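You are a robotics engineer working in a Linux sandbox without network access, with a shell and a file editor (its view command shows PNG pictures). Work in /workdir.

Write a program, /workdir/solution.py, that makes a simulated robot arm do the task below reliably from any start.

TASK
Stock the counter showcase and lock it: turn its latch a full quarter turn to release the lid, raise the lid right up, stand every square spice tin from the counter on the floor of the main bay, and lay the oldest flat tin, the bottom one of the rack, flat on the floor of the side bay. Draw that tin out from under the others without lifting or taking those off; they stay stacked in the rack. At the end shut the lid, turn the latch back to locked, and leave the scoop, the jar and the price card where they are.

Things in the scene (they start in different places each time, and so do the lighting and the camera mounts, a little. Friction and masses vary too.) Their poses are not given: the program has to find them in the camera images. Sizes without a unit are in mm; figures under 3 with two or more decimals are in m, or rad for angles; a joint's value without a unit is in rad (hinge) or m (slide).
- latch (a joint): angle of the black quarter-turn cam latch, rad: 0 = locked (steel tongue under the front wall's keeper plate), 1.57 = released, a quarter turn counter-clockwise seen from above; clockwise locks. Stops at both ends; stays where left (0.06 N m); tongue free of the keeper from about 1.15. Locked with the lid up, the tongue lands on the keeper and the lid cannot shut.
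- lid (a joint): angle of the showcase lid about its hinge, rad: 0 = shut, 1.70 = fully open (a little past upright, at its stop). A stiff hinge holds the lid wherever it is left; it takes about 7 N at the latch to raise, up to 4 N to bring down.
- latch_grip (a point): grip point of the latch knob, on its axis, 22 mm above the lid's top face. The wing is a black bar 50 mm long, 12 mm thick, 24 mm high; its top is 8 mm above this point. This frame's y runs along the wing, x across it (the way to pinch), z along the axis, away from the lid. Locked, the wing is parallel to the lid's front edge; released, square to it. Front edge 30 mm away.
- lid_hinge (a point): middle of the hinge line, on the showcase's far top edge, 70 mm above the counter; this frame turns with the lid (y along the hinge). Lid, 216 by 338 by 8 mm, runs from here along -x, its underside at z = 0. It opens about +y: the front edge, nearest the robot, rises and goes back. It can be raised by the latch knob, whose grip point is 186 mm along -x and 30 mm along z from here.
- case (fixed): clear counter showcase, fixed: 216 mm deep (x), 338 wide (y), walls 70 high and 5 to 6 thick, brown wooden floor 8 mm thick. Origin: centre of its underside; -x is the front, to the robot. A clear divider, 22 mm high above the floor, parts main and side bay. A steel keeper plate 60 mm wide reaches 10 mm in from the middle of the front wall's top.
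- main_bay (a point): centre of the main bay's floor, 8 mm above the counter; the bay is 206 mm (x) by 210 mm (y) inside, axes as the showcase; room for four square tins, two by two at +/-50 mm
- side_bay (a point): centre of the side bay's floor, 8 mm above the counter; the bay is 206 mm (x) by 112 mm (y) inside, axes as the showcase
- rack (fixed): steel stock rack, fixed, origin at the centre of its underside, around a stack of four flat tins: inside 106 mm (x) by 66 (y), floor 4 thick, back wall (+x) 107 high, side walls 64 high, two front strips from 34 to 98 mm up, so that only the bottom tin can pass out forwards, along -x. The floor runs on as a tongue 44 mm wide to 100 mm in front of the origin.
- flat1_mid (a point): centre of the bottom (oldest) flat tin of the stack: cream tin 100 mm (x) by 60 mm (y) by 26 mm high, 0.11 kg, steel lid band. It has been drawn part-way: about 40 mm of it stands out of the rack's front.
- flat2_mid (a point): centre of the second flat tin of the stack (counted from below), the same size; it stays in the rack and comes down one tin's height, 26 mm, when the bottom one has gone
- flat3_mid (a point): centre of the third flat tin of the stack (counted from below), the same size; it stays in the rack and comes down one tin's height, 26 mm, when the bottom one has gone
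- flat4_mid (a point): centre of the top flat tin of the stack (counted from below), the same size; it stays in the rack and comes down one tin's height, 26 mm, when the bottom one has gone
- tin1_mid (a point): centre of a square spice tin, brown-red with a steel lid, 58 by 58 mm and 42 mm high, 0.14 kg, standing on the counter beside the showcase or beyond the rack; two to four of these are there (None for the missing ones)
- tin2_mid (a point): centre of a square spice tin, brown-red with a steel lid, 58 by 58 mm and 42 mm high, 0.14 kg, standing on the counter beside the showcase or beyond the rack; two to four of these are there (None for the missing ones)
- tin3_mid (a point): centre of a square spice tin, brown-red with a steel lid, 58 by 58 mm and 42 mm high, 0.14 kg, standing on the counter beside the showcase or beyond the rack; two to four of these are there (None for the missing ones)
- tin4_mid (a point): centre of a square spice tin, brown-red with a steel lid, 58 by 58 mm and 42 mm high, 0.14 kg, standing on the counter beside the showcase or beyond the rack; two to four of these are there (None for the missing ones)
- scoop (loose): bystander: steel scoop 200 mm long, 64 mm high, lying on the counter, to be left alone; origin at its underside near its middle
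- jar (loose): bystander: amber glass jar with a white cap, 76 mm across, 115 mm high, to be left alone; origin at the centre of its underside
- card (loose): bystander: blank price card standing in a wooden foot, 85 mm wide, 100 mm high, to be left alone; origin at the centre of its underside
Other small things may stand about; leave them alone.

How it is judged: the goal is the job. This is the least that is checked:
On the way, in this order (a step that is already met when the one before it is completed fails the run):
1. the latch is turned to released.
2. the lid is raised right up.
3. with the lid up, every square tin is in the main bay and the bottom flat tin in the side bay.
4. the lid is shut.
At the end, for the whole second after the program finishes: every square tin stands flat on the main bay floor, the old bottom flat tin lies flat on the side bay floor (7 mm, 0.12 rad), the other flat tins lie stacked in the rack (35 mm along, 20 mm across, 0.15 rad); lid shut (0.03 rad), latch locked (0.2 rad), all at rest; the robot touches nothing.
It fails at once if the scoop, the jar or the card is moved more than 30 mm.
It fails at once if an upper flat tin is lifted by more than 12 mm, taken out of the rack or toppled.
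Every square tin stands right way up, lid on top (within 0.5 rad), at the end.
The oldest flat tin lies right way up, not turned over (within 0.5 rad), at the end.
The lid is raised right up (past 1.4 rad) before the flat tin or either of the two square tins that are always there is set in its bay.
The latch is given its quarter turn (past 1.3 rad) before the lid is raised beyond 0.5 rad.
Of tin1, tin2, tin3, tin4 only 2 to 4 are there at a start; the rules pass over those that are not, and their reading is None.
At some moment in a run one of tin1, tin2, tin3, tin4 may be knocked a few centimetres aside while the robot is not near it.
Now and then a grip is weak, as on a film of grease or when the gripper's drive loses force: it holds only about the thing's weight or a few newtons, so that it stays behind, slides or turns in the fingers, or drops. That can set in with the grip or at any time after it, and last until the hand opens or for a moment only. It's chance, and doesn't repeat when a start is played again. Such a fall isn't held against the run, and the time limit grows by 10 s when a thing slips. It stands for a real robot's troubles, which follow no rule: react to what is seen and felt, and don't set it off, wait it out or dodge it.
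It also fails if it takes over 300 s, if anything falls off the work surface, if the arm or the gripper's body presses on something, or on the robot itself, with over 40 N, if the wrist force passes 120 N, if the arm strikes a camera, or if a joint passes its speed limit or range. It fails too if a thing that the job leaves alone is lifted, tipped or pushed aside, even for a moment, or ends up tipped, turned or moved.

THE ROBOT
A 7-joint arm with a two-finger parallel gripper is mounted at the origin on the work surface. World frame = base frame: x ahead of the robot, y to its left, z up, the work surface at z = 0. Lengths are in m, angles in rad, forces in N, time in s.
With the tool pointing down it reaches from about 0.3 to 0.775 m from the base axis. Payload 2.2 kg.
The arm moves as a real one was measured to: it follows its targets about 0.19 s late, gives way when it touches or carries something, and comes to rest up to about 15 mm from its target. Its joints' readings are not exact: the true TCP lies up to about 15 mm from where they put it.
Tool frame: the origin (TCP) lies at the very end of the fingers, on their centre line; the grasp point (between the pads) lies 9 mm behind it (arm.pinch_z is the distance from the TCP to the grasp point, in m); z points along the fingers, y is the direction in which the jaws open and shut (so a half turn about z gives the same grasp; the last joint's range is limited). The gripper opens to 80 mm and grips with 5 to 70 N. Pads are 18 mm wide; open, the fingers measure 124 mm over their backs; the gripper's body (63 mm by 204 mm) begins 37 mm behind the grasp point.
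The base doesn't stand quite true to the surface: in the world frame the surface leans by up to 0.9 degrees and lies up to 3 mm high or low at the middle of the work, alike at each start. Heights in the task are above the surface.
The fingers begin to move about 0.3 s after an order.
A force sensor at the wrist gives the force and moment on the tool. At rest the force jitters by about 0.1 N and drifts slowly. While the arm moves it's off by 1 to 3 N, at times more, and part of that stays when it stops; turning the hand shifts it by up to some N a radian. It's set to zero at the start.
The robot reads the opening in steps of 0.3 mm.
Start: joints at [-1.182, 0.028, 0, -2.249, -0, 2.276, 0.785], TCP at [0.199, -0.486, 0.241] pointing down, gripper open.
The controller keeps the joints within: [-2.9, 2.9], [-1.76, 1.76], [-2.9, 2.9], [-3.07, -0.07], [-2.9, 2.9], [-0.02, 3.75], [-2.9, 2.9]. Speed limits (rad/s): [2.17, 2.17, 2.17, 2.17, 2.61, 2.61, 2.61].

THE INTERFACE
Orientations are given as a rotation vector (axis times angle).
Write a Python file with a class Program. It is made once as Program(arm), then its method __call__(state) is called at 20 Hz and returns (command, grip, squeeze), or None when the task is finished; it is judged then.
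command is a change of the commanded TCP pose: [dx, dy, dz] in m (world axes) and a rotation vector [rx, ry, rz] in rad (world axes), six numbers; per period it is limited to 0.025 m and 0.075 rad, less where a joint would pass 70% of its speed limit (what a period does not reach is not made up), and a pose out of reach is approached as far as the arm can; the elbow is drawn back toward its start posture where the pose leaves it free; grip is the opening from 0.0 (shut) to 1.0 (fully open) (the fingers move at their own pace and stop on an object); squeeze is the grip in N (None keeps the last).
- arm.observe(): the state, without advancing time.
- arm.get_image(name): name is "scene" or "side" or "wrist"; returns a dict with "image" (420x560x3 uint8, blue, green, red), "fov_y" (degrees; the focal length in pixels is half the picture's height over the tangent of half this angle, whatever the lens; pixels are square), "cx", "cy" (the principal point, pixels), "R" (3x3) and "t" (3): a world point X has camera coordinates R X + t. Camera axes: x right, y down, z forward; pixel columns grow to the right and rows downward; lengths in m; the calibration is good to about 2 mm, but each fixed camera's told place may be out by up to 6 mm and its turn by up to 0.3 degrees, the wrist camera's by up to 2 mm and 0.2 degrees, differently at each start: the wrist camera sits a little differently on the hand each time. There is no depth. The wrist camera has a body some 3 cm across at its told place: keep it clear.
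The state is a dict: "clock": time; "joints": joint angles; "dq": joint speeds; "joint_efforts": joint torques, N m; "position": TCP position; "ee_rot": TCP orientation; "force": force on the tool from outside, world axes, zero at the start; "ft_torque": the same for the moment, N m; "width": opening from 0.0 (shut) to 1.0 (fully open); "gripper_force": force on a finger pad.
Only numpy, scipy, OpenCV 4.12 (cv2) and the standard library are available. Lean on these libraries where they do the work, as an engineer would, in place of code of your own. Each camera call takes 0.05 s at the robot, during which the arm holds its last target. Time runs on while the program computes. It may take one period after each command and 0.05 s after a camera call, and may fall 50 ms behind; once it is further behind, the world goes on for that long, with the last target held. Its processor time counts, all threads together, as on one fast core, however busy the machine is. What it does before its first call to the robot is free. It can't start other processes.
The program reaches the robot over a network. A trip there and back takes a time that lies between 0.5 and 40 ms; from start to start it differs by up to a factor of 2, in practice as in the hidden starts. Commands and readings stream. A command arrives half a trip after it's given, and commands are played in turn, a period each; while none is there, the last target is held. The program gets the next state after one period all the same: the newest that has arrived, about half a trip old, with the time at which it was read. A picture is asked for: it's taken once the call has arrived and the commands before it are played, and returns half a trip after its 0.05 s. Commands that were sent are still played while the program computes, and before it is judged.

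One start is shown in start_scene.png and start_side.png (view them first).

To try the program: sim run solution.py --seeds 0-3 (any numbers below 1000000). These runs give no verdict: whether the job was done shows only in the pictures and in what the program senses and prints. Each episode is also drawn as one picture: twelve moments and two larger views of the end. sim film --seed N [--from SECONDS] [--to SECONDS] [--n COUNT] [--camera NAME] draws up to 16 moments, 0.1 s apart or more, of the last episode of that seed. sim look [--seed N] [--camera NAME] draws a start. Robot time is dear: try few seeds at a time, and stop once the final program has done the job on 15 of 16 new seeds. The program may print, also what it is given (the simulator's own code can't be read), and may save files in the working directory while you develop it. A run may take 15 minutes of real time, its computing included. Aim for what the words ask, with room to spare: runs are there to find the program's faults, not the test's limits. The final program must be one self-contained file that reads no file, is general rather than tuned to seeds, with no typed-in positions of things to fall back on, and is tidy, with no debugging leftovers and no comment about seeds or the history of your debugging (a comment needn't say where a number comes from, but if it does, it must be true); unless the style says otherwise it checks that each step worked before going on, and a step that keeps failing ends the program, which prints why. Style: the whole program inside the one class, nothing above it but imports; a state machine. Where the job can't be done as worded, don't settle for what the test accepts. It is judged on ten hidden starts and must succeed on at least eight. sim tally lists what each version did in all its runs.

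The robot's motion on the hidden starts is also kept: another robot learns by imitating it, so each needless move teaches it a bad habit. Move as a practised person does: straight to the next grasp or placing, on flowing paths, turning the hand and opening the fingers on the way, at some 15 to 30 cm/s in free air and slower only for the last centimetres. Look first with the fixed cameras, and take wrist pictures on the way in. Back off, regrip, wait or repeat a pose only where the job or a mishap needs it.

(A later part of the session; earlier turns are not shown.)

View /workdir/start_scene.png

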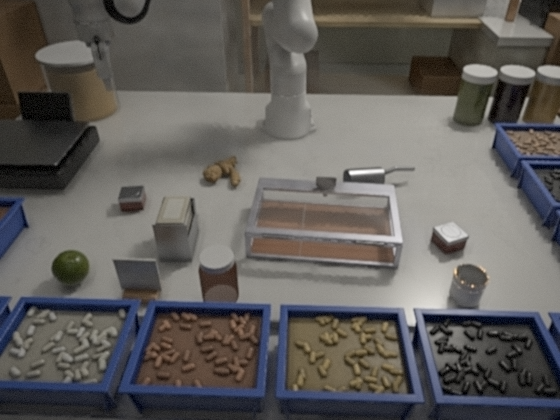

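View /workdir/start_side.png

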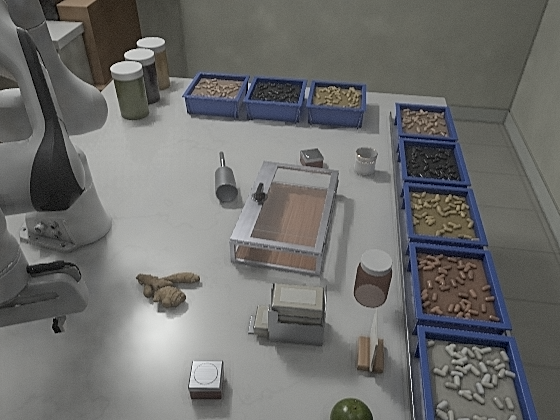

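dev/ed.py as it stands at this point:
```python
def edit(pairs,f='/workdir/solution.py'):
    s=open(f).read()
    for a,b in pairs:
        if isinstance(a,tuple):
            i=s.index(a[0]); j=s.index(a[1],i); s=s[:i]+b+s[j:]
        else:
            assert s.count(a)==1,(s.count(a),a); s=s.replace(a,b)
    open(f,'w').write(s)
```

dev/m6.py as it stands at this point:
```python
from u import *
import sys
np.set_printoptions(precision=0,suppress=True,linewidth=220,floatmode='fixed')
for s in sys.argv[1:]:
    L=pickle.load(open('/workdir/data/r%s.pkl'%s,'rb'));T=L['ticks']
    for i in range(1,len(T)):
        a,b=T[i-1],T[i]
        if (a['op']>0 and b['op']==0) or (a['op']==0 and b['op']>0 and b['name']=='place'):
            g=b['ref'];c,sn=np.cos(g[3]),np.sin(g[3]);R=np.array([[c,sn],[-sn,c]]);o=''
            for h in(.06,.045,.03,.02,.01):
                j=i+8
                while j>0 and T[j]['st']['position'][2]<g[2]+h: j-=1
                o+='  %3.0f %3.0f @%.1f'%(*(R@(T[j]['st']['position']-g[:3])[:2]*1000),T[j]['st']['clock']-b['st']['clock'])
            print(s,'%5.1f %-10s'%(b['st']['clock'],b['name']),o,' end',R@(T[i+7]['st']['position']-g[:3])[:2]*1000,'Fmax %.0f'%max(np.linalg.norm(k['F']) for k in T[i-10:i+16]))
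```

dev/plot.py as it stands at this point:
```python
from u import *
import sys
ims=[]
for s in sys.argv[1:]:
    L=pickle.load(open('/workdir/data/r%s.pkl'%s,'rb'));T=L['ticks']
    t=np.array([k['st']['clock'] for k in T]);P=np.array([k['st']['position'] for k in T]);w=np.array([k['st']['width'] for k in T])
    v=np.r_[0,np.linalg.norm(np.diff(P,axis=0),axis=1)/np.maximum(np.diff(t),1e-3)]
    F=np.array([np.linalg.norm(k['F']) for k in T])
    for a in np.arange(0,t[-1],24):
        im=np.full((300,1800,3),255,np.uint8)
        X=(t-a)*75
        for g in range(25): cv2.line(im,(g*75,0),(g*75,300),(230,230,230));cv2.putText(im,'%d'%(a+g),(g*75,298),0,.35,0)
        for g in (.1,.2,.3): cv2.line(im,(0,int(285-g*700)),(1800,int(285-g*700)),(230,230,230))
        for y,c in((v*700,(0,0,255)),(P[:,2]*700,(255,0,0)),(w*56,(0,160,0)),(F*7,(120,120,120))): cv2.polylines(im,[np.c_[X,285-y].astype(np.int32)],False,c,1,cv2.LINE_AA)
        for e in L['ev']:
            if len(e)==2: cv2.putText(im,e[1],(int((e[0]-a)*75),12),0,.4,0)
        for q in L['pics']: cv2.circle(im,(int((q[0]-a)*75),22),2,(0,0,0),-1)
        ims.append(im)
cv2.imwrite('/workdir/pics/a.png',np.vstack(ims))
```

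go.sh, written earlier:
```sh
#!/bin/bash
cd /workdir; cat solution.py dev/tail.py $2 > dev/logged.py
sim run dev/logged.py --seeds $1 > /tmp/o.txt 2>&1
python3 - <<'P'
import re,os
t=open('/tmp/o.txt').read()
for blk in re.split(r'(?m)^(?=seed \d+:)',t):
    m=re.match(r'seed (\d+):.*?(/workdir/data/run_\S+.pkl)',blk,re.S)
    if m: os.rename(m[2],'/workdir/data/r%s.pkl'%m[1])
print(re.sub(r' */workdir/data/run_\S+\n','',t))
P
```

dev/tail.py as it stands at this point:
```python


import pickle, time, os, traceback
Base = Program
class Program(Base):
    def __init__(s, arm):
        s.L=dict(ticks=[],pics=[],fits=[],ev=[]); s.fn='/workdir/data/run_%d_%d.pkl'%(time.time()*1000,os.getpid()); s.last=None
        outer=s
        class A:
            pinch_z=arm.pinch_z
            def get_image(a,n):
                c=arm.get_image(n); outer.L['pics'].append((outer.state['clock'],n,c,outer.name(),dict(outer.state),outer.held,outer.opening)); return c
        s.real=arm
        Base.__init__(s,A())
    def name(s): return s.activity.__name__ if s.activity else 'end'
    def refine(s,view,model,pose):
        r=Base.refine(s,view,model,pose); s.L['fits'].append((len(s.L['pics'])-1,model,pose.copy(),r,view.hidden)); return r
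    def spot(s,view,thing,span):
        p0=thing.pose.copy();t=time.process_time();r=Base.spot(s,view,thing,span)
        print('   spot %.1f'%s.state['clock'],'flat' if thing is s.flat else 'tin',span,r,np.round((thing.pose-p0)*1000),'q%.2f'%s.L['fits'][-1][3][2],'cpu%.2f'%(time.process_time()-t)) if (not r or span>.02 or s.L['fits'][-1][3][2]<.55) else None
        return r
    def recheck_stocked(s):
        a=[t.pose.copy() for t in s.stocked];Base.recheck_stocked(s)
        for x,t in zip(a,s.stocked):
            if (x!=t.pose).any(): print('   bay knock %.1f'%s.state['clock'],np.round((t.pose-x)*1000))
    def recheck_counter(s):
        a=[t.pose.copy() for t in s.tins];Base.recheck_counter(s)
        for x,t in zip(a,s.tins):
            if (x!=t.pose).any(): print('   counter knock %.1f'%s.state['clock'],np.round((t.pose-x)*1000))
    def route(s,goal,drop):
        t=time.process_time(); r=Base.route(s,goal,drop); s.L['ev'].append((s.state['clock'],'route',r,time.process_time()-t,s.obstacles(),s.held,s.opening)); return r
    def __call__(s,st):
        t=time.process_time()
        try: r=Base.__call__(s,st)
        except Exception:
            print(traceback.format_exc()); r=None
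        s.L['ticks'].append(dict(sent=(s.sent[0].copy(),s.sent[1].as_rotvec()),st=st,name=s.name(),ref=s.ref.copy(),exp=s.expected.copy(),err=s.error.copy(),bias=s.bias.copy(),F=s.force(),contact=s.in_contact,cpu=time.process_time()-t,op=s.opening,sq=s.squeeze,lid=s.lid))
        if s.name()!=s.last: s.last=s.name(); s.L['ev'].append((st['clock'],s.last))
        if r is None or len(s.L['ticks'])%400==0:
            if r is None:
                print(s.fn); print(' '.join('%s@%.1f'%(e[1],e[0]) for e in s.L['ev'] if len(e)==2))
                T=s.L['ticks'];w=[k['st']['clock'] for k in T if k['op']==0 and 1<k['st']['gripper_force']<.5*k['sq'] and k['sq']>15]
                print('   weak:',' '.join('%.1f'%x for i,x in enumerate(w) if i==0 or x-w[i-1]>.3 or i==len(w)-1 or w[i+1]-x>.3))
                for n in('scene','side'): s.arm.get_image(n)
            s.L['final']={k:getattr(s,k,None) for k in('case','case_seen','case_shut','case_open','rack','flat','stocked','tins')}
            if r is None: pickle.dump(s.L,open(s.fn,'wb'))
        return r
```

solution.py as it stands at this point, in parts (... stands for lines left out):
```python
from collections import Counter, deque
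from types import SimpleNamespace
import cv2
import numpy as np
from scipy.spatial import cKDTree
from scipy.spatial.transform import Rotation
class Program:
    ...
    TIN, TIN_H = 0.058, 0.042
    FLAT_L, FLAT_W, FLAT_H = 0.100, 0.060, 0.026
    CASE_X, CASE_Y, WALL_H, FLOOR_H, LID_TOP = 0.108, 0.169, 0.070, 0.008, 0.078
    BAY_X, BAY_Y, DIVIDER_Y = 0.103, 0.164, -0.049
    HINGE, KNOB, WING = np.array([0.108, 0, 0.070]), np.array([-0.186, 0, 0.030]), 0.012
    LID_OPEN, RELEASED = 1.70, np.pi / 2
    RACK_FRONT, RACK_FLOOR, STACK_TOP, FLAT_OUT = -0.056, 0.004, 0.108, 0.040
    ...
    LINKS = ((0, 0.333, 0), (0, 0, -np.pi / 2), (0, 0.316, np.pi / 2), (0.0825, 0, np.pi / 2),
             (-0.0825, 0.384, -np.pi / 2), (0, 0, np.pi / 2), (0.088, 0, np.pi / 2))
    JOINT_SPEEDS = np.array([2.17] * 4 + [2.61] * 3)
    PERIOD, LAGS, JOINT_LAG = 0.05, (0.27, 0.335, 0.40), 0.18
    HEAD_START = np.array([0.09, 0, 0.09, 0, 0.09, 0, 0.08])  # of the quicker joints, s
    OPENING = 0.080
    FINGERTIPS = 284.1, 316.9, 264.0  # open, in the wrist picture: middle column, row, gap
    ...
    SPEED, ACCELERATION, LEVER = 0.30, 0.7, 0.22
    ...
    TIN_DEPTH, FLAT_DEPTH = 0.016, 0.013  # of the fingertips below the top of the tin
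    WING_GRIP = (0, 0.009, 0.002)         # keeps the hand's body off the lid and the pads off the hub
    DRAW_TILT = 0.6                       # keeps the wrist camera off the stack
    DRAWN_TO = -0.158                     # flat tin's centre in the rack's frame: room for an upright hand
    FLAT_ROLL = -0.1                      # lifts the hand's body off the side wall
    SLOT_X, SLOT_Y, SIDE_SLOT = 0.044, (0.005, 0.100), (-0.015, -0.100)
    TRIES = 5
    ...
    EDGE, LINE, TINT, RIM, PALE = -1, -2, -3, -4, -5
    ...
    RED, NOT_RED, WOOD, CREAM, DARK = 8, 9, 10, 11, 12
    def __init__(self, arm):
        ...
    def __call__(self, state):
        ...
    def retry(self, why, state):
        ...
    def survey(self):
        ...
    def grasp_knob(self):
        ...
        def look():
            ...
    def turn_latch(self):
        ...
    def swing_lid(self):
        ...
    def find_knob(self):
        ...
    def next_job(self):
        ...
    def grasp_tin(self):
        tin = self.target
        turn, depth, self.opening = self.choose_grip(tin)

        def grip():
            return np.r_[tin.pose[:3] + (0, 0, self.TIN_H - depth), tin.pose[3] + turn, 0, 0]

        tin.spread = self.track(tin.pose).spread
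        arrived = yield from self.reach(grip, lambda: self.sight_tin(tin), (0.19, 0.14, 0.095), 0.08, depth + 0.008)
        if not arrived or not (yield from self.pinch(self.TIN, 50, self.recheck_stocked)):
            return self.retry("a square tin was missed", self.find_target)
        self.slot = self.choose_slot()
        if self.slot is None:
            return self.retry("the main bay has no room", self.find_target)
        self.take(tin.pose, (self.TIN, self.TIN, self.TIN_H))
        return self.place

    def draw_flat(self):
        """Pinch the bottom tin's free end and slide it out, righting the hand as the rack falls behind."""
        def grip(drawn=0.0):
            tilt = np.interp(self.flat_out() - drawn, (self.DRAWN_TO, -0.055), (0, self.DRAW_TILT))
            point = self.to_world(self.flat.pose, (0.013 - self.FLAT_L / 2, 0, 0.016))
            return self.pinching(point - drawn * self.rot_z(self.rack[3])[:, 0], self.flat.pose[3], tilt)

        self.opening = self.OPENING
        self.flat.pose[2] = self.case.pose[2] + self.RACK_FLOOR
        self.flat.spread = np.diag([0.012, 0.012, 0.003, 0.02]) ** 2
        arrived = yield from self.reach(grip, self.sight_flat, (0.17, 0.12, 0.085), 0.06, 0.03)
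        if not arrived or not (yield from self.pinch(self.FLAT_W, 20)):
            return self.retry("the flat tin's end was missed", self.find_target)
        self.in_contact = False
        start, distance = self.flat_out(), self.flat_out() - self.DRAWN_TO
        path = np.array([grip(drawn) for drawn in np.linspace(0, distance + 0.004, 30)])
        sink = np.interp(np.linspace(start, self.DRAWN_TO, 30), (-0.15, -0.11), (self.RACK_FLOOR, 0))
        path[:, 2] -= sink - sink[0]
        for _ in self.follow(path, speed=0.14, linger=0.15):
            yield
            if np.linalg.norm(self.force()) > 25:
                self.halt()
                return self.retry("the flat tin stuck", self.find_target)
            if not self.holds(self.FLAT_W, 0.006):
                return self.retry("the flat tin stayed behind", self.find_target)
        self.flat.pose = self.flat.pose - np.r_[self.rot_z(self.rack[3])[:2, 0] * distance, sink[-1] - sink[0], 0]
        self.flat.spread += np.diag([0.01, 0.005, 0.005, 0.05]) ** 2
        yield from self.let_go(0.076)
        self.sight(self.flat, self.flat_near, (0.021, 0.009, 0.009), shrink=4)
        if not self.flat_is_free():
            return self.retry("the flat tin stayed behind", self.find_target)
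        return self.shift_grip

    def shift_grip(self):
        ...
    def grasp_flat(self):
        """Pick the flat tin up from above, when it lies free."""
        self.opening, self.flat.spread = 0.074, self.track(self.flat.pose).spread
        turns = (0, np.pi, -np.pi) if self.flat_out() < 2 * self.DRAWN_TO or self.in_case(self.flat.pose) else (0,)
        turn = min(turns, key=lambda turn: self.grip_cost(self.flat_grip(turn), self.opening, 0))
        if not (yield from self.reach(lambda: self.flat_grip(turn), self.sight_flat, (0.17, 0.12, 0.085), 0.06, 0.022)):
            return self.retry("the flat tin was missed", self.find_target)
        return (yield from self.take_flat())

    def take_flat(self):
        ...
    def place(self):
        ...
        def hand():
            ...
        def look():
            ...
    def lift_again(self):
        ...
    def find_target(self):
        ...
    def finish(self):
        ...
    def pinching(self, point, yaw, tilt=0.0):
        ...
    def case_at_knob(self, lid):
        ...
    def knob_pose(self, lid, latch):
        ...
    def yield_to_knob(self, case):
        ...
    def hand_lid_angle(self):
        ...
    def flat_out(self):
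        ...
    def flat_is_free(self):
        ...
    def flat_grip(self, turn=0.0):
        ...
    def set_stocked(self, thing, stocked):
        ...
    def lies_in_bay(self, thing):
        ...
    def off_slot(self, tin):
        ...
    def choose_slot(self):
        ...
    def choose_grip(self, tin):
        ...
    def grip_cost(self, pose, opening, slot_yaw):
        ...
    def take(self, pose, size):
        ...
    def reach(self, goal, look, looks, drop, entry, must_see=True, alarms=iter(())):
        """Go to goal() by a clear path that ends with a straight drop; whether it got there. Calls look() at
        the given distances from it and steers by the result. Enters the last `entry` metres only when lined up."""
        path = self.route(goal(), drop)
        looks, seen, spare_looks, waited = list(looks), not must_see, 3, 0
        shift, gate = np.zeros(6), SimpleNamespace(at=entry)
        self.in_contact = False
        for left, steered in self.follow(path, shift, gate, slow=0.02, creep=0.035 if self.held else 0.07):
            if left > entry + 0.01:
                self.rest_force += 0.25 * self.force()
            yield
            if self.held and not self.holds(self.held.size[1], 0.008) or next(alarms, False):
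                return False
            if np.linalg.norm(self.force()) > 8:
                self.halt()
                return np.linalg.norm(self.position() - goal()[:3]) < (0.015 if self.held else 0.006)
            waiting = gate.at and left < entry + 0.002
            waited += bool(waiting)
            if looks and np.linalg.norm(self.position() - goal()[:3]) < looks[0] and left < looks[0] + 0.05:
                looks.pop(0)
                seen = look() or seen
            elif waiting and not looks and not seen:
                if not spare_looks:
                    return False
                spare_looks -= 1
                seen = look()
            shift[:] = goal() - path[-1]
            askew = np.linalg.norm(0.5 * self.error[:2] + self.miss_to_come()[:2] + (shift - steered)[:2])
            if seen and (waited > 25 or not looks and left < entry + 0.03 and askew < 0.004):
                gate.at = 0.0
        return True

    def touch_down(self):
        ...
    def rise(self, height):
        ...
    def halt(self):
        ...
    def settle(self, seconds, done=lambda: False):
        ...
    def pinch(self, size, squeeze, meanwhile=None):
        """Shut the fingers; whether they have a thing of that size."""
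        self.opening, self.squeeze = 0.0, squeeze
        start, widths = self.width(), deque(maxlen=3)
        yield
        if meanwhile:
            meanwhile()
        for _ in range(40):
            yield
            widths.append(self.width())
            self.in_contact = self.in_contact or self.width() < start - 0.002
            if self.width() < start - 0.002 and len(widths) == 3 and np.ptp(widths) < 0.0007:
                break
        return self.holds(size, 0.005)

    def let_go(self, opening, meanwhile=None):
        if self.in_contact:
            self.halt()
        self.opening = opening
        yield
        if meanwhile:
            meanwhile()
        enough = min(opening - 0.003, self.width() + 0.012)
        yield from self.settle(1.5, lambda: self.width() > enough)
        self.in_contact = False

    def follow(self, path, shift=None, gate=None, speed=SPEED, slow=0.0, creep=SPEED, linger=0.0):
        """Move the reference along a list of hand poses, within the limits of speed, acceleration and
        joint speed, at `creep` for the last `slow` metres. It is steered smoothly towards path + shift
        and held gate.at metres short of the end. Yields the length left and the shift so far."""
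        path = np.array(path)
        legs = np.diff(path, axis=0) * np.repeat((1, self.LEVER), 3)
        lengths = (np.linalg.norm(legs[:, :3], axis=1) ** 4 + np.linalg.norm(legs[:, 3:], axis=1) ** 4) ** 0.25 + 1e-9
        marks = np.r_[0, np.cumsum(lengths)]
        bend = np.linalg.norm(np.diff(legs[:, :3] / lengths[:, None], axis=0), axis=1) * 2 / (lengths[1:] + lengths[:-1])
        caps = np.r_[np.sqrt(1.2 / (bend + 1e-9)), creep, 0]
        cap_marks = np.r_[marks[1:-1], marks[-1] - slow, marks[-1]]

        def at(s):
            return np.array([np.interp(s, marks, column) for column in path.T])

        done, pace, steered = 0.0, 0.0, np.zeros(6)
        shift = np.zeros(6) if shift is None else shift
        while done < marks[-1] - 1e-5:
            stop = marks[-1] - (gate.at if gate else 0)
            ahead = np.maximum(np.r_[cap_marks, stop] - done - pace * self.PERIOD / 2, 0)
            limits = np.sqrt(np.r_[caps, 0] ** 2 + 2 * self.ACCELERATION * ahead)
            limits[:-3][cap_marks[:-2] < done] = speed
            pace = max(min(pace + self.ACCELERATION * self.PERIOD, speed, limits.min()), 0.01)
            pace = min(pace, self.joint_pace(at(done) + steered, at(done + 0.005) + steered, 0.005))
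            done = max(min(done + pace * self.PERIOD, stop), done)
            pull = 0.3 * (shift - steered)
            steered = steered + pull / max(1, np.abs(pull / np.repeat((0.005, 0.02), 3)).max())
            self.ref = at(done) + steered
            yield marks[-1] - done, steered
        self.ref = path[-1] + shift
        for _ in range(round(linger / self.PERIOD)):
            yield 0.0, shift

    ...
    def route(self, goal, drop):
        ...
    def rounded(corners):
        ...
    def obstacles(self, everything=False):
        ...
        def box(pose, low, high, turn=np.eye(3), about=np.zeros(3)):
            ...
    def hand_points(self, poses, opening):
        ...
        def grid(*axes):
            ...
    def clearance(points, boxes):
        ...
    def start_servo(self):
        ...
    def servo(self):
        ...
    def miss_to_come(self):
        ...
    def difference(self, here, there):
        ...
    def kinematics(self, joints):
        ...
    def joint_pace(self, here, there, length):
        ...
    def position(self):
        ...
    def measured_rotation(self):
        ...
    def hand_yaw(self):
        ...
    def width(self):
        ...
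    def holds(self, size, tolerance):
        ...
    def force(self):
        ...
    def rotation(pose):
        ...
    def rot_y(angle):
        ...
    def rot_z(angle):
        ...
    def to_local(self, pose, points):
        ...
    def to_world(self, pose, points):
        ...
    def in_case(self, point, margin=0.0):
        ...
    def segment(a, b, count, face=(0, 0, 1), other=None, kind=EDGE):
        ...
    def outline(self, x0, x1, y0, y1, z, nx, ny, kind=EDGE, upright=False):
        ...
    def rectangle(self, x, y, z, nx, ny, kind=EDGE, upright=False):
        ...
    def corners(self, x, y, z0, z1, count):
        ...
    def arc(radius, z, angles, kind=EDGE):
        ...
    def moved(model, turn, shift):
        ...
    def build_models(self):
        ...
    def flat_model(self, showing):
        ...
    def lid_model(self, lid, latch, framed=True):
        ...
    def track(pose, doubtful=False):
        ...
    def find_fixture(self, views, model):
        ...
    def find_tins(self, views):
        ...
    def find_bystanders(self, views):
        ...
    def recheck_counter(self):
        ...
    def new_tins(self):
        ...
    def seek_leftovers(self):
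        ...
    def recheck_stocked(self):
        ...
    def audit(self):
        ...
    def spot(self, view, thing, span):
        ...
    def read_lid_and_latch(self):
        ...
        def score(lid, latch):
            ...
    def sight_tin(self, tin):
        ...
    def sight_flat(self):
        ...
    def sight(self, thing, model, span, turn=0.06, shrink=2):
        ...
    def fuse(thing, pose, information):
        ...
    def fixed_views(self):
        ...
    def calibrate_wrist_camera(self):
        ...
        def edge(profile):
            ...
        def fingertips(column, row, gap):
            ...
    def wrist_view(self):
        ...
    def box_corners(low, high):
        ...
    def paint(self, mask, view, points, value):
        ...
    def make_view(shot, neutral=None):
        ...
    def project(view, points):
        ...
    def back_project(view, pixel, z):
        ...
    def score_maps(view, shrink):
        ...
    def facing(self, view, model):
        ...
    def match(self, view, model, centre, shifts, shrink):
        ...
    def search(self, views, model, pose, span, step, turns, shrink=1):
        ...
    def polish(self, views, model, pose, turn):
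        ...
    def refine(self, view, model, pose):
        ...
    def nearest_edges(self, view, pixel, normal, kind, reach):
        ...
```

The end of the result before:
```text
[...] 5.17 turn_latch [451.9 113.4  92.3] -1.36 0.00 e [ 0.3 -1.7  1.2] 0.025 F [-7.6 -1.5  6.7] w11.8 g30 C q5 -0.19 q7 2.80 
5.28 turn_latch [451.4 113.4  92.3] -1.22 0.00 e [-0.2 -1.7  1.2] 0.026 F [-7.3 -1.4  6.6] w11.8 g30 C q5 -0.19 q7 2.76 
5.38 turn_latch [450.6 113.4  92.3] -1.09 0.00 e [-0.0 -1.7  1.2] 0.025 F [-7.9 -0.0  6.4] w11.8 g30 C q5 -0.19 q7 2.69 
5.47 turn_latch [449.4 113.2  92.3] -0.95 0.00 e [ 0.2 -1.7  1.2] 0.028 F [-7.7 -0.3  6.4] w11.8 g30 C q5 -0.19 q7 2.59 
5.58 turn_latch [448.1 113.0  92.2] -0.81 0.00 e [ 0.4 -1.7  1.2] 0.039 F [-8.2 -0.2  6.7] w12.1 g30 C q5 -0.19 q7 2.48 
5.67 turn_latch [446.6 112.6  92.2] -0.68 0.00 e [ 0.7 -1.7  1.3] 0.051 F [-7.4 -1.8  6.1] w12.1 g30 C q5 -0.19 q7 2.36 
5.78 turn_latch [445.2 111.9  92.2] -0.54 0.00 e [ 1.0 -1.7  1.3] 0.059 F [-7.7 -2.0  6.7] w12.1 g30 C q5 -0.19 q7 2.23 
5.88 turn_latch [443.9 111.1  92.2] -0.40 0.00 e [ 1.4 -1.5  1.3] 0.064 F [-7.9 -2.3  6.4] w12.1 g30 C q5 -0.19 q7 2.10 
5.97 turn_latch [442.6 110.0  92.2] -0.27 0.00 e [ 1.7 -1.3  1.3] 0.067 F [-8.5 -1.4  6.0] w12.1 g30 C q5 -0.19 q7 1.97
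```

```bash
cd /workdir/dev; cat > e5.py <<'E'
from ed import edit
edit([
("shift, gate = np.zeros(6), SimpleNamespace(at=entry)","shift, gate = np.zeros(6), SimpleNamespace(at=entry, shut=True)"),
("slow=0.02, creep=0.035 if self.held else 0.07):","slow=0.012, creep=0.035 if self.held else 0.07):"),
("waiting = gate.at and left < entry + 0.002","waiting = gate.shut and left < entry + 0.002"),
("""            if seen and (waited > 25 or not looks and left < entry + 0.03 and askew < 0.004):
                gate.at = 0.0
""","""            if seen and (waited > 25 or not looks and left < entry + 0.015 and askew < 0.008):
                gate.shut = False
"""),
("""        and held gate.at metres short of the end. Yields the length left and the shift so far.\"\"\"""",
"""        and eases off towards a gate, gate.at metres short of the end, where it is held while gate.shut.
        Yields the length left and the shift so far.\"\"\""""),
("""            stop = marks[-1] - (gate.at if gate else 0)
""","""            stop = marks[-1] - (gate.at if gate and gate.shut else 0)
            if gate:
                speed = min(speed, 0.065 + 1.7 * max(marks[-1] - gate.at - done, 0))
"""),
("""            if self.width() < start - 0.002 and len(widths) == 3 and np.ptp(widths) < 0.0007:
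                break
""","""            stopped = self.width() < start - 0.002 and len(widths) == 3 and np.ptp(widths) < 0.0007
            if stopped or self.holds(size, 0.002) and self.state["gripper_force"] > 0.6 * squeeze:
                break
"""),
("""        enough = min(opening - 0.003, self.width() + 0.012)
""","""        enough = min(opening - 0.003, self.width() + 0.003)
"""),
("(0.19, 0.14, 0.095), 0.08","(0.16, 0.105), 0.08"),
("self.sight_flat, (0.17, 0.12, 0.085), 0.06, 0.03)","self.sight_flat, (0.13, 0.09), 0.06, 0.03)"),
("self.sight_flat, (0.17, 0.12, 0.085), 0.06, 0.022)","self.sight_flat, (0.13, 0.09), 0.06, 0.022)"),
])
E
python3 e5.py; sed -i "s/ and k\['sq'\]>15\]/ and k['sq']>15 and k['name']!='grasp_knob']/" tail.py; ./go.sh 6-9 | grep -v drawn; python3 m6.py 6 7 8 9; python3 plot.py 6
```

View /workdir/pics/a.png

```text
seed 6: ran (46.31 s, 0.26 s of it while the program computed)
  peaks (forces smoothed over 0.04 s; joint_speed as a share of its limit): {'wrist_N': 18.45, 'joint_speed': 0.57}
  printed:
       spot 36.9 flat 0.016 True [  6.  -7.   3. -16.] q0.53 cpu0.02
    The showcase is stocked and locked.
    survey@0.0 grasp_knob@0.0 turn_latch@4.8 swing_lid@6.7 grasp_tin@9.5 place@13.6 grasp_tin@17.4 place@20.6 draw_flat@24.6 shift_grip@30.6 place@31.8 grasp_knob@35.4 swing_lid@39.2 turn_latch@41.4 finish@43.3 end@44.7
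       weak: 4.8 31.7 39.2
seed 7: ran (63.19 s, 0.23 s of it while the program computed)
  peaks (forces smoothed over 0.04 s; joint_speed as a share of its limit): {'wrist_N': 18.02, 'joint_speed': 0.6}
  printed:
    35.8 s: a tin met something on its way down; trying again.
       spot 36.7 tin 0.06 True [-48. -24.  -1. -26.] q0.78 cpu0.02
       spot 36.7 tin 0.06 False [0. 0. 0. 0.] q0.00 cpu0.02
    The showcase is stocked and locked.
    survey@0.0 grasp_knob@0.0 turn_latch@4.9 swing_lid@6.8 grasp_tin@9.6 place@13.8 grasp_tin@18.2 place@22.7 grasp_tin@27.8 place@32.0 lift_again@35.8 place@36.7 draw_flat@40.7 shift_grip@47.2 place@48.4 grasp_knob@52.3 swing_lid@56.0 turn_latch@58.4 finish@60.3 end@61.6
       weak: 4.9 56.0
seed 8: ran (74.37 s, 0.2 s of it while the program computed)
  peaks (forces smoothed over 0.04 s; joint_speed as a share of its limit): {'wrist_N': 19.15, 'joint_speed': 0.58}
  printed:
       spot 56.7 tin 0.016 False [0. 0. 0. 0.] q0.36 cpu0.01
       spot 56.7 tin 0.08 False [0. 0. 0. 0.] q0.36 cpu0.02
    56.7 s: a tin is not in its bay; trying again.
       spot 58.2 tin 0.12 True [ 6. -3. -3. -2.] q0.77 cpu0.05
       spot 59.4 tin 0.016 False [0. 0. 0. 0.] q0.35 cpu0.01
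       spot 59.4 tin 0.08 False [0. 0. 0. 0.] q0.35 cpu0.02
    59.4 s: a tin is not in its bay; trying again.
       spot 61.0 tin 0.12 True [ 8. -2. -2.  2.] q0.83 cpu0.04
       spot 62.2 tin 0.016 False [0. 0. 0. 0.] q0.38 cpu0.02
       spot 62.2 tin 0.08 False [0. 0. 0. 0.] q0.38 cpu0.03
    62.2 s: a tin is not in its bay; trying again.
       spot 63.7 tin 0.12 True [-0. -0. -0. -3.] q0.78 cpu0.05
       spot 64.8 tin 0.016 False [0. 0. 0. 0.] q0.38 cpu0.02
       spot 64.8 tin 0.08 False [0. 0. 0. 0.] q0.38 cpu0.03
    64.8 s: a tin is not in its bay; trying again.
       spot 66.3 tin 0.12 True [-3.  5. -2. 12.] q0.81 cpu0.04
       spot 67.4 tin 0.016 False [0. 0. 0. 0.] q0.36 cpu0.02
       spot 67.4 tin 0.08 False [0. 0. 0. 0.] q0.36 cpu0.04
    67.4 s: a tin is not in its bay; trying again.
       spot 68.9 tin 0.12 True [ 0. -0. -0. -2.] q0.81 cpu0.04
       spot 70.1 tin 0.016 False [0. 0. 0. 0.] q0.37 cpu0.02
       spot 70.1 tin 0.08 False [0. 0. 0. 0.] q0.37 cpu0.02
    70.1 s: a tin is not in its bay; trying again.
       spot 71.7 tin 0.12 True [-0.  0. -0.  5.] q0.80 cpu0.05
       spot 72.9 tin 0.016 False [0. 0. 0. 0.] q0.38 cpu0.01
       spot 72.9 tin 0.08 False [0. 0. 0. 0.] q0.38 cpu0.02
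    Giving up: a tin is not in its bay, 5 times.
    survey@0.0 grasp_knob@0.0 turn_latch@4.9 swing_lid@6.8 grasp_tin@9.7 place@13.8 grasp_tin@18.4 place@21.5 grasp_tin@25.3 place@29.6 grasp_tin@34.6 place@38.9 draw_flat@43.8 shift_grip@50.0 place@51.2 grasp_knob@55.3 find_target@56.7 grasp_knob@58.2 find_target@59.4 grasp_knob@61.0 find_target@62.2 grasp_knob@63.7 find_target@64.8 grasp_knob@66.3 find_target@67.4 grasp_knob@68.9 find_target@70.1 grasp_knob@71.7 end@72.9
       weak: 4.9 31.6 34.1 51.2
seed 9: ran (57.87 s, 0.23 s of it while the program computed)
  peaks (forces smoothed over 0.04 s; joint_speed as a share of its limit): {'wrist_N': 19.2, 'joint_speed': 0.59}
  printed:
       spot 48.5 tin 0.016 False [0. 0. 0. 0.] q0.28 cpu0.02
       spot 48.5 tin 0.08 True [-29.  27.   3.  42.] q0.61 cpu0.03
    The showcase is stocked and locked.
    survey@0.0 grasp_knob@0.0 turn_latch@4.9 swing_lid@6.7 grasp_tin@9.6 place@13.7 grasp_tin@18.5 place@22.2 grasp_tin@26.6 place@31.1 draw_flat@35.7 shift_grip@41.9 place@43.1 grasp_knob@47.1 swing_lid@50.8 turn_latch@53.1 finish@54.9 end@56.3
       weak: 4.9 43.1 50.8
4 run

6   4.2 grasp_knob    -1  -7 @-0.7   -4  -2 @-0.5   -5  -0 @-0.3   -4  -0 @-0.2   -2   0 @0.0  end [-1.  1.] Fmax 27
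6  13.0 grasp_tin     -8   1 @-0.6   -5   1 @-0.4   -3  -0 @-0.3   -2  -0 @-0.2   -1   0 @0.0  end [1. 0.] Fmax 1
6  16.9 place         -2  -5 @-1.3   -3  -6 @-1.1   -4  -4 @-0.9   -3  -3 @-0.7   -1  -1 @-0.4  end [2. 1.] Fmax 3
6  20.0 grasp_tin    -19   6 @-0.8  -16   9 @-0.6   -6   3 @-0.3   -4   2 @-0.2   -3   1 @0.0  end [0. 1.] Fmax 2
6  24.1 place         -3  -6 @-1.2   -4  -4 @-1.1   -5  -2 @-0.9   -4  -2 @-0.7   -1  -1 @-0.4  end [2. 0.] Fmax 4
6  28.0 draw_flat     -7  -1 @-0.7   -5  -3 @-0.6   -1   1 @-0.3   -0  -1 @-0.1   -1  -2 @0.0  end [2. 0.] Fmax 3
6  31.2 shift_grip    85   8 @-3.9   88   4 @-3.7   92   7 @-3.5   92   7 @-3.4   92   5 @-3.2  end [-4.  1.] Fmax 2
6  35.0 place         -6  10 @-1.1   -4   7 @-1.0   -1   1 @-0.8   -0   1 @-0.5   -1   2 @-0.4  end [ 4. -1.] Fmax 10
6  38.4 grasp_knob   -20  -5 @-1.0   -6  -0 @-0.8    0   2 @-0.4    1   2 @-0.1    1   2 @0.0  end [1. 2.] Fmax 7
7   4.2 grasp_knob    -2 -15 @-0.8   -5  -8 @-0.5   -4  -2 @-0.3   -3  -1 @-0.2   -2  -0 @-0.0  end [-0.  1.] Fmax 25
7  13.1 grasp_tin     -1   8 @-0.5   -1   4 @-0.4   -1   3 @-0.3   -1   2 @-0.2    0   0 @0.1  end [-0. -1.] Fmax 2
7  17.7 place          8  -2 @-1.4    4   1 @-1.1    2   1 @-0.9    2  -1 @-0.7    1  -0 @-0.5  end [-4.  1.] Fmax 4
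7  22.0 grasp_tin      8   3 @-0.6    4   3 @-0.4    1   2 @-0.3    0   2 @-0.1    0   1 @0.0  end [-1. -2.] Fmax 2
7  27.3 place         -5   1 @-1.3   -3   2 @-1.2   -2   1 @-0.9   -1   0 @-0.8   -1   0 @-0.6  end [3. 2.] Fmax 4
7  31.4 grasp_tin     -6   1 @-0.6   -5  -2 @-0.5   -4  -2 @-0.3   -2  -1 @-0.1   -1   0 @0.1  end [1. 0.] Fmax 1
7  40.3 place         -3  -1 @-1.5   -3  -0 @-1.2   -4  -1 @-1.0   -4  -1 @-0.9   -3  -1 @-0.6  end [2. 1.] Fmax 4
7  44.6 draw_flat     -3   5 @-0.6   -3  -0 @-0.5   -4  -4 @-0.3   -3  -4 @-0.1   -1  -2 @0.0  end [ 1. -0.] Fmax 4
7  47.8 shift_grip    97   2 @-3.8   97  -2 @-3.6   96  -5 @-3.4   98  -3 @-3.2  100  -1 @-3.1  end [-5.  2.] Fmax 1
7  51.9 place         -6   2 @-1.2   -4   3 @-1.0   -2   2 @-0.8   -1   2 @-0.6   -1   1 @-0.4  end [ 3. -1.] Fmax 5
7  55.3 grasp_knob   -25  -7 @-1.0   -3  -1 @-0.8    0   2 @-0.3    1   2 @-0.1    1   2 @0.0  end [1. 2.] Fmax 2
8   4.2 grasp_knob     3  -4 @-0.8   -2  -1 @-0.6   -5   1 @-0.4   -4   1 @-0.2   -3   1 @-0.0  end [-1.  1.] Fmax 22
8  13.1 grasp_tin     -0   6 @-0.6    1   4 @-0.4    1   3 @-0.3    0   2 @-0.2    1   1 @0.0  end [-0. -1.] Fmax 1
8  17.9 place          9  -2 @-1.6    5   2 @-1.4    3   1 @-1.2    3  -0 @-0.9    2  -0 @-0.8  end [-4.  1.] Fmax 4
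8  20.9 grasp_tin      7   2 @-0.7    6   2 @-0.5    3   1 @-0.3    2   0 @-0.2    1  -0 @0.0  end [-0. -1.] Fmax 1
8  24.8 place          3   5 @-1.2    4   5 @-1.0    4   3 @-0.8    4   2 @-0.6    2   1 @-0.4  end [-2. -0.] Fmax 3
8  28.9 grasp_tin     -4   5 @-0.6   -4   4 @-0.4   -3   2 @-0.3   -1   1 @-0.1   -1   0 @0.1  end [ 0. -2.] Fmax 2
8  34.1 place         -5   3 @-1.6   -3   4 @-1.4   -2   1 @-1.1   -1   1 @-1.0   -2   1 @-0.8  end [3. 1.] Fmax 3
8  38.2 grasp_tin    -36 -10 @-0.6  -25 -10 @-0.5  -11  -7 @-0.3   -6  -4 @-0.1   -2  -2 @0.0  end [ 0. -2.] Fmax 2
8  43.3 place         -5   1 @-1.1   -3   1 @-0.9   -1   0 @-0.7   -1   0 @-0.5   -1   1 @-0.3  end [3. 1.] Fmax 4
8  47.4 draw_flat     -1  -1 @-0.6    0  -2 @-0.4   -1  -4 @-0.2   -1  -3 @-0.1    0  -2 @0.1  end [ 1. -1.] Fmax 2
8  50.6 shift_grip    88   3 @-3.9   90   1 @-3.6   89  -0 @-3.5   89  -0 @-3.4   90   1 @-3.2  end [-5.  1.] Fmax 2
8  54.9 place         -7   8 @-1.4   -4   6 @-1.2   -2   2 @-1.0   -2   2 @-0.8   -2   2 @-0.6  end [ 2. -1.] Fmax 4
9   4.2 grasp_knob    -4  -8 @-0.7   -5  -3 @-0.5   -5   0 @-0.3   -4   0 @-0.2   -2   0 @0.0  end [-0.  1.] Fmax 21
9  13.1 grasp_tin     -2  10 @-0.6   -1   5 @-0.4   -1   2 @-0.3   -1   1 @-0.2    0  -1 @0.0  end [ 0. -2.] Fmax 1
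9  18.1 place          8  -3 @-1.6    4   2 @-1.4    3   2 @-1.1    2   0 @-0.9    2   0 @-0.7  end [-4.  1.] Fmax 3
9  21.6 grasp_tin      1   6 @-0.7    1   4 @-0.5    1   2 @-0.3    1   1 @-0.2    1   1 @0.0  end [ 2. -0.] Fmax 2
9  26.1 place         -6  -9 @-1.5   -7  -7 @-1.2   -7  -4 @-1.1   -4  -3 @-0.9   -2  -2 @-0.7  end [2. 3.] Fmax 4
9  30.4 grasp_tin     -3  -2 @-0.6   -4  -5 @-0.5   -3  -3 @-0.3   -1  -1 @-0.1   -0  -0 @0.1  end [ 1. -0.] Fmax 2
9  35.2 place         -4   5 @-1.1   -3   6 @-1.0   -0   2 @-0.8    0   1 @-0.6   -1   2 @-0.4  end [3. 0.] Fmax 4
9  39.1 draw_flat     -5   2 @-0.7   -5  -3 @-0.5   -5  -7 @-0.4   -0  -3 @-0.2    2   2 @0.0  end [-1. -1.] Fmax 9
9  42.5 shift_grip    84   7 @-4.1   84   1 @-3.9   84  -2 @-3.8   89   2 @-3.6   92   6 @-3.4  end [-4.  3.] Fmax 1
9  46.6 place         -5   4 @-1.4   -3   4 @-1.1   -2   2 @-0.9   -1   1 @-0.8   -1   0 @-0.5  end [3. 5.] Fmax 7
9  50.1 grasp_knob   -21  -7 @-1.0   -5  -1 @-0.8    1   1 @-0.3    1   1 @-0.1    1   1 @0.0  end [1. 1.] Fmax 2
```

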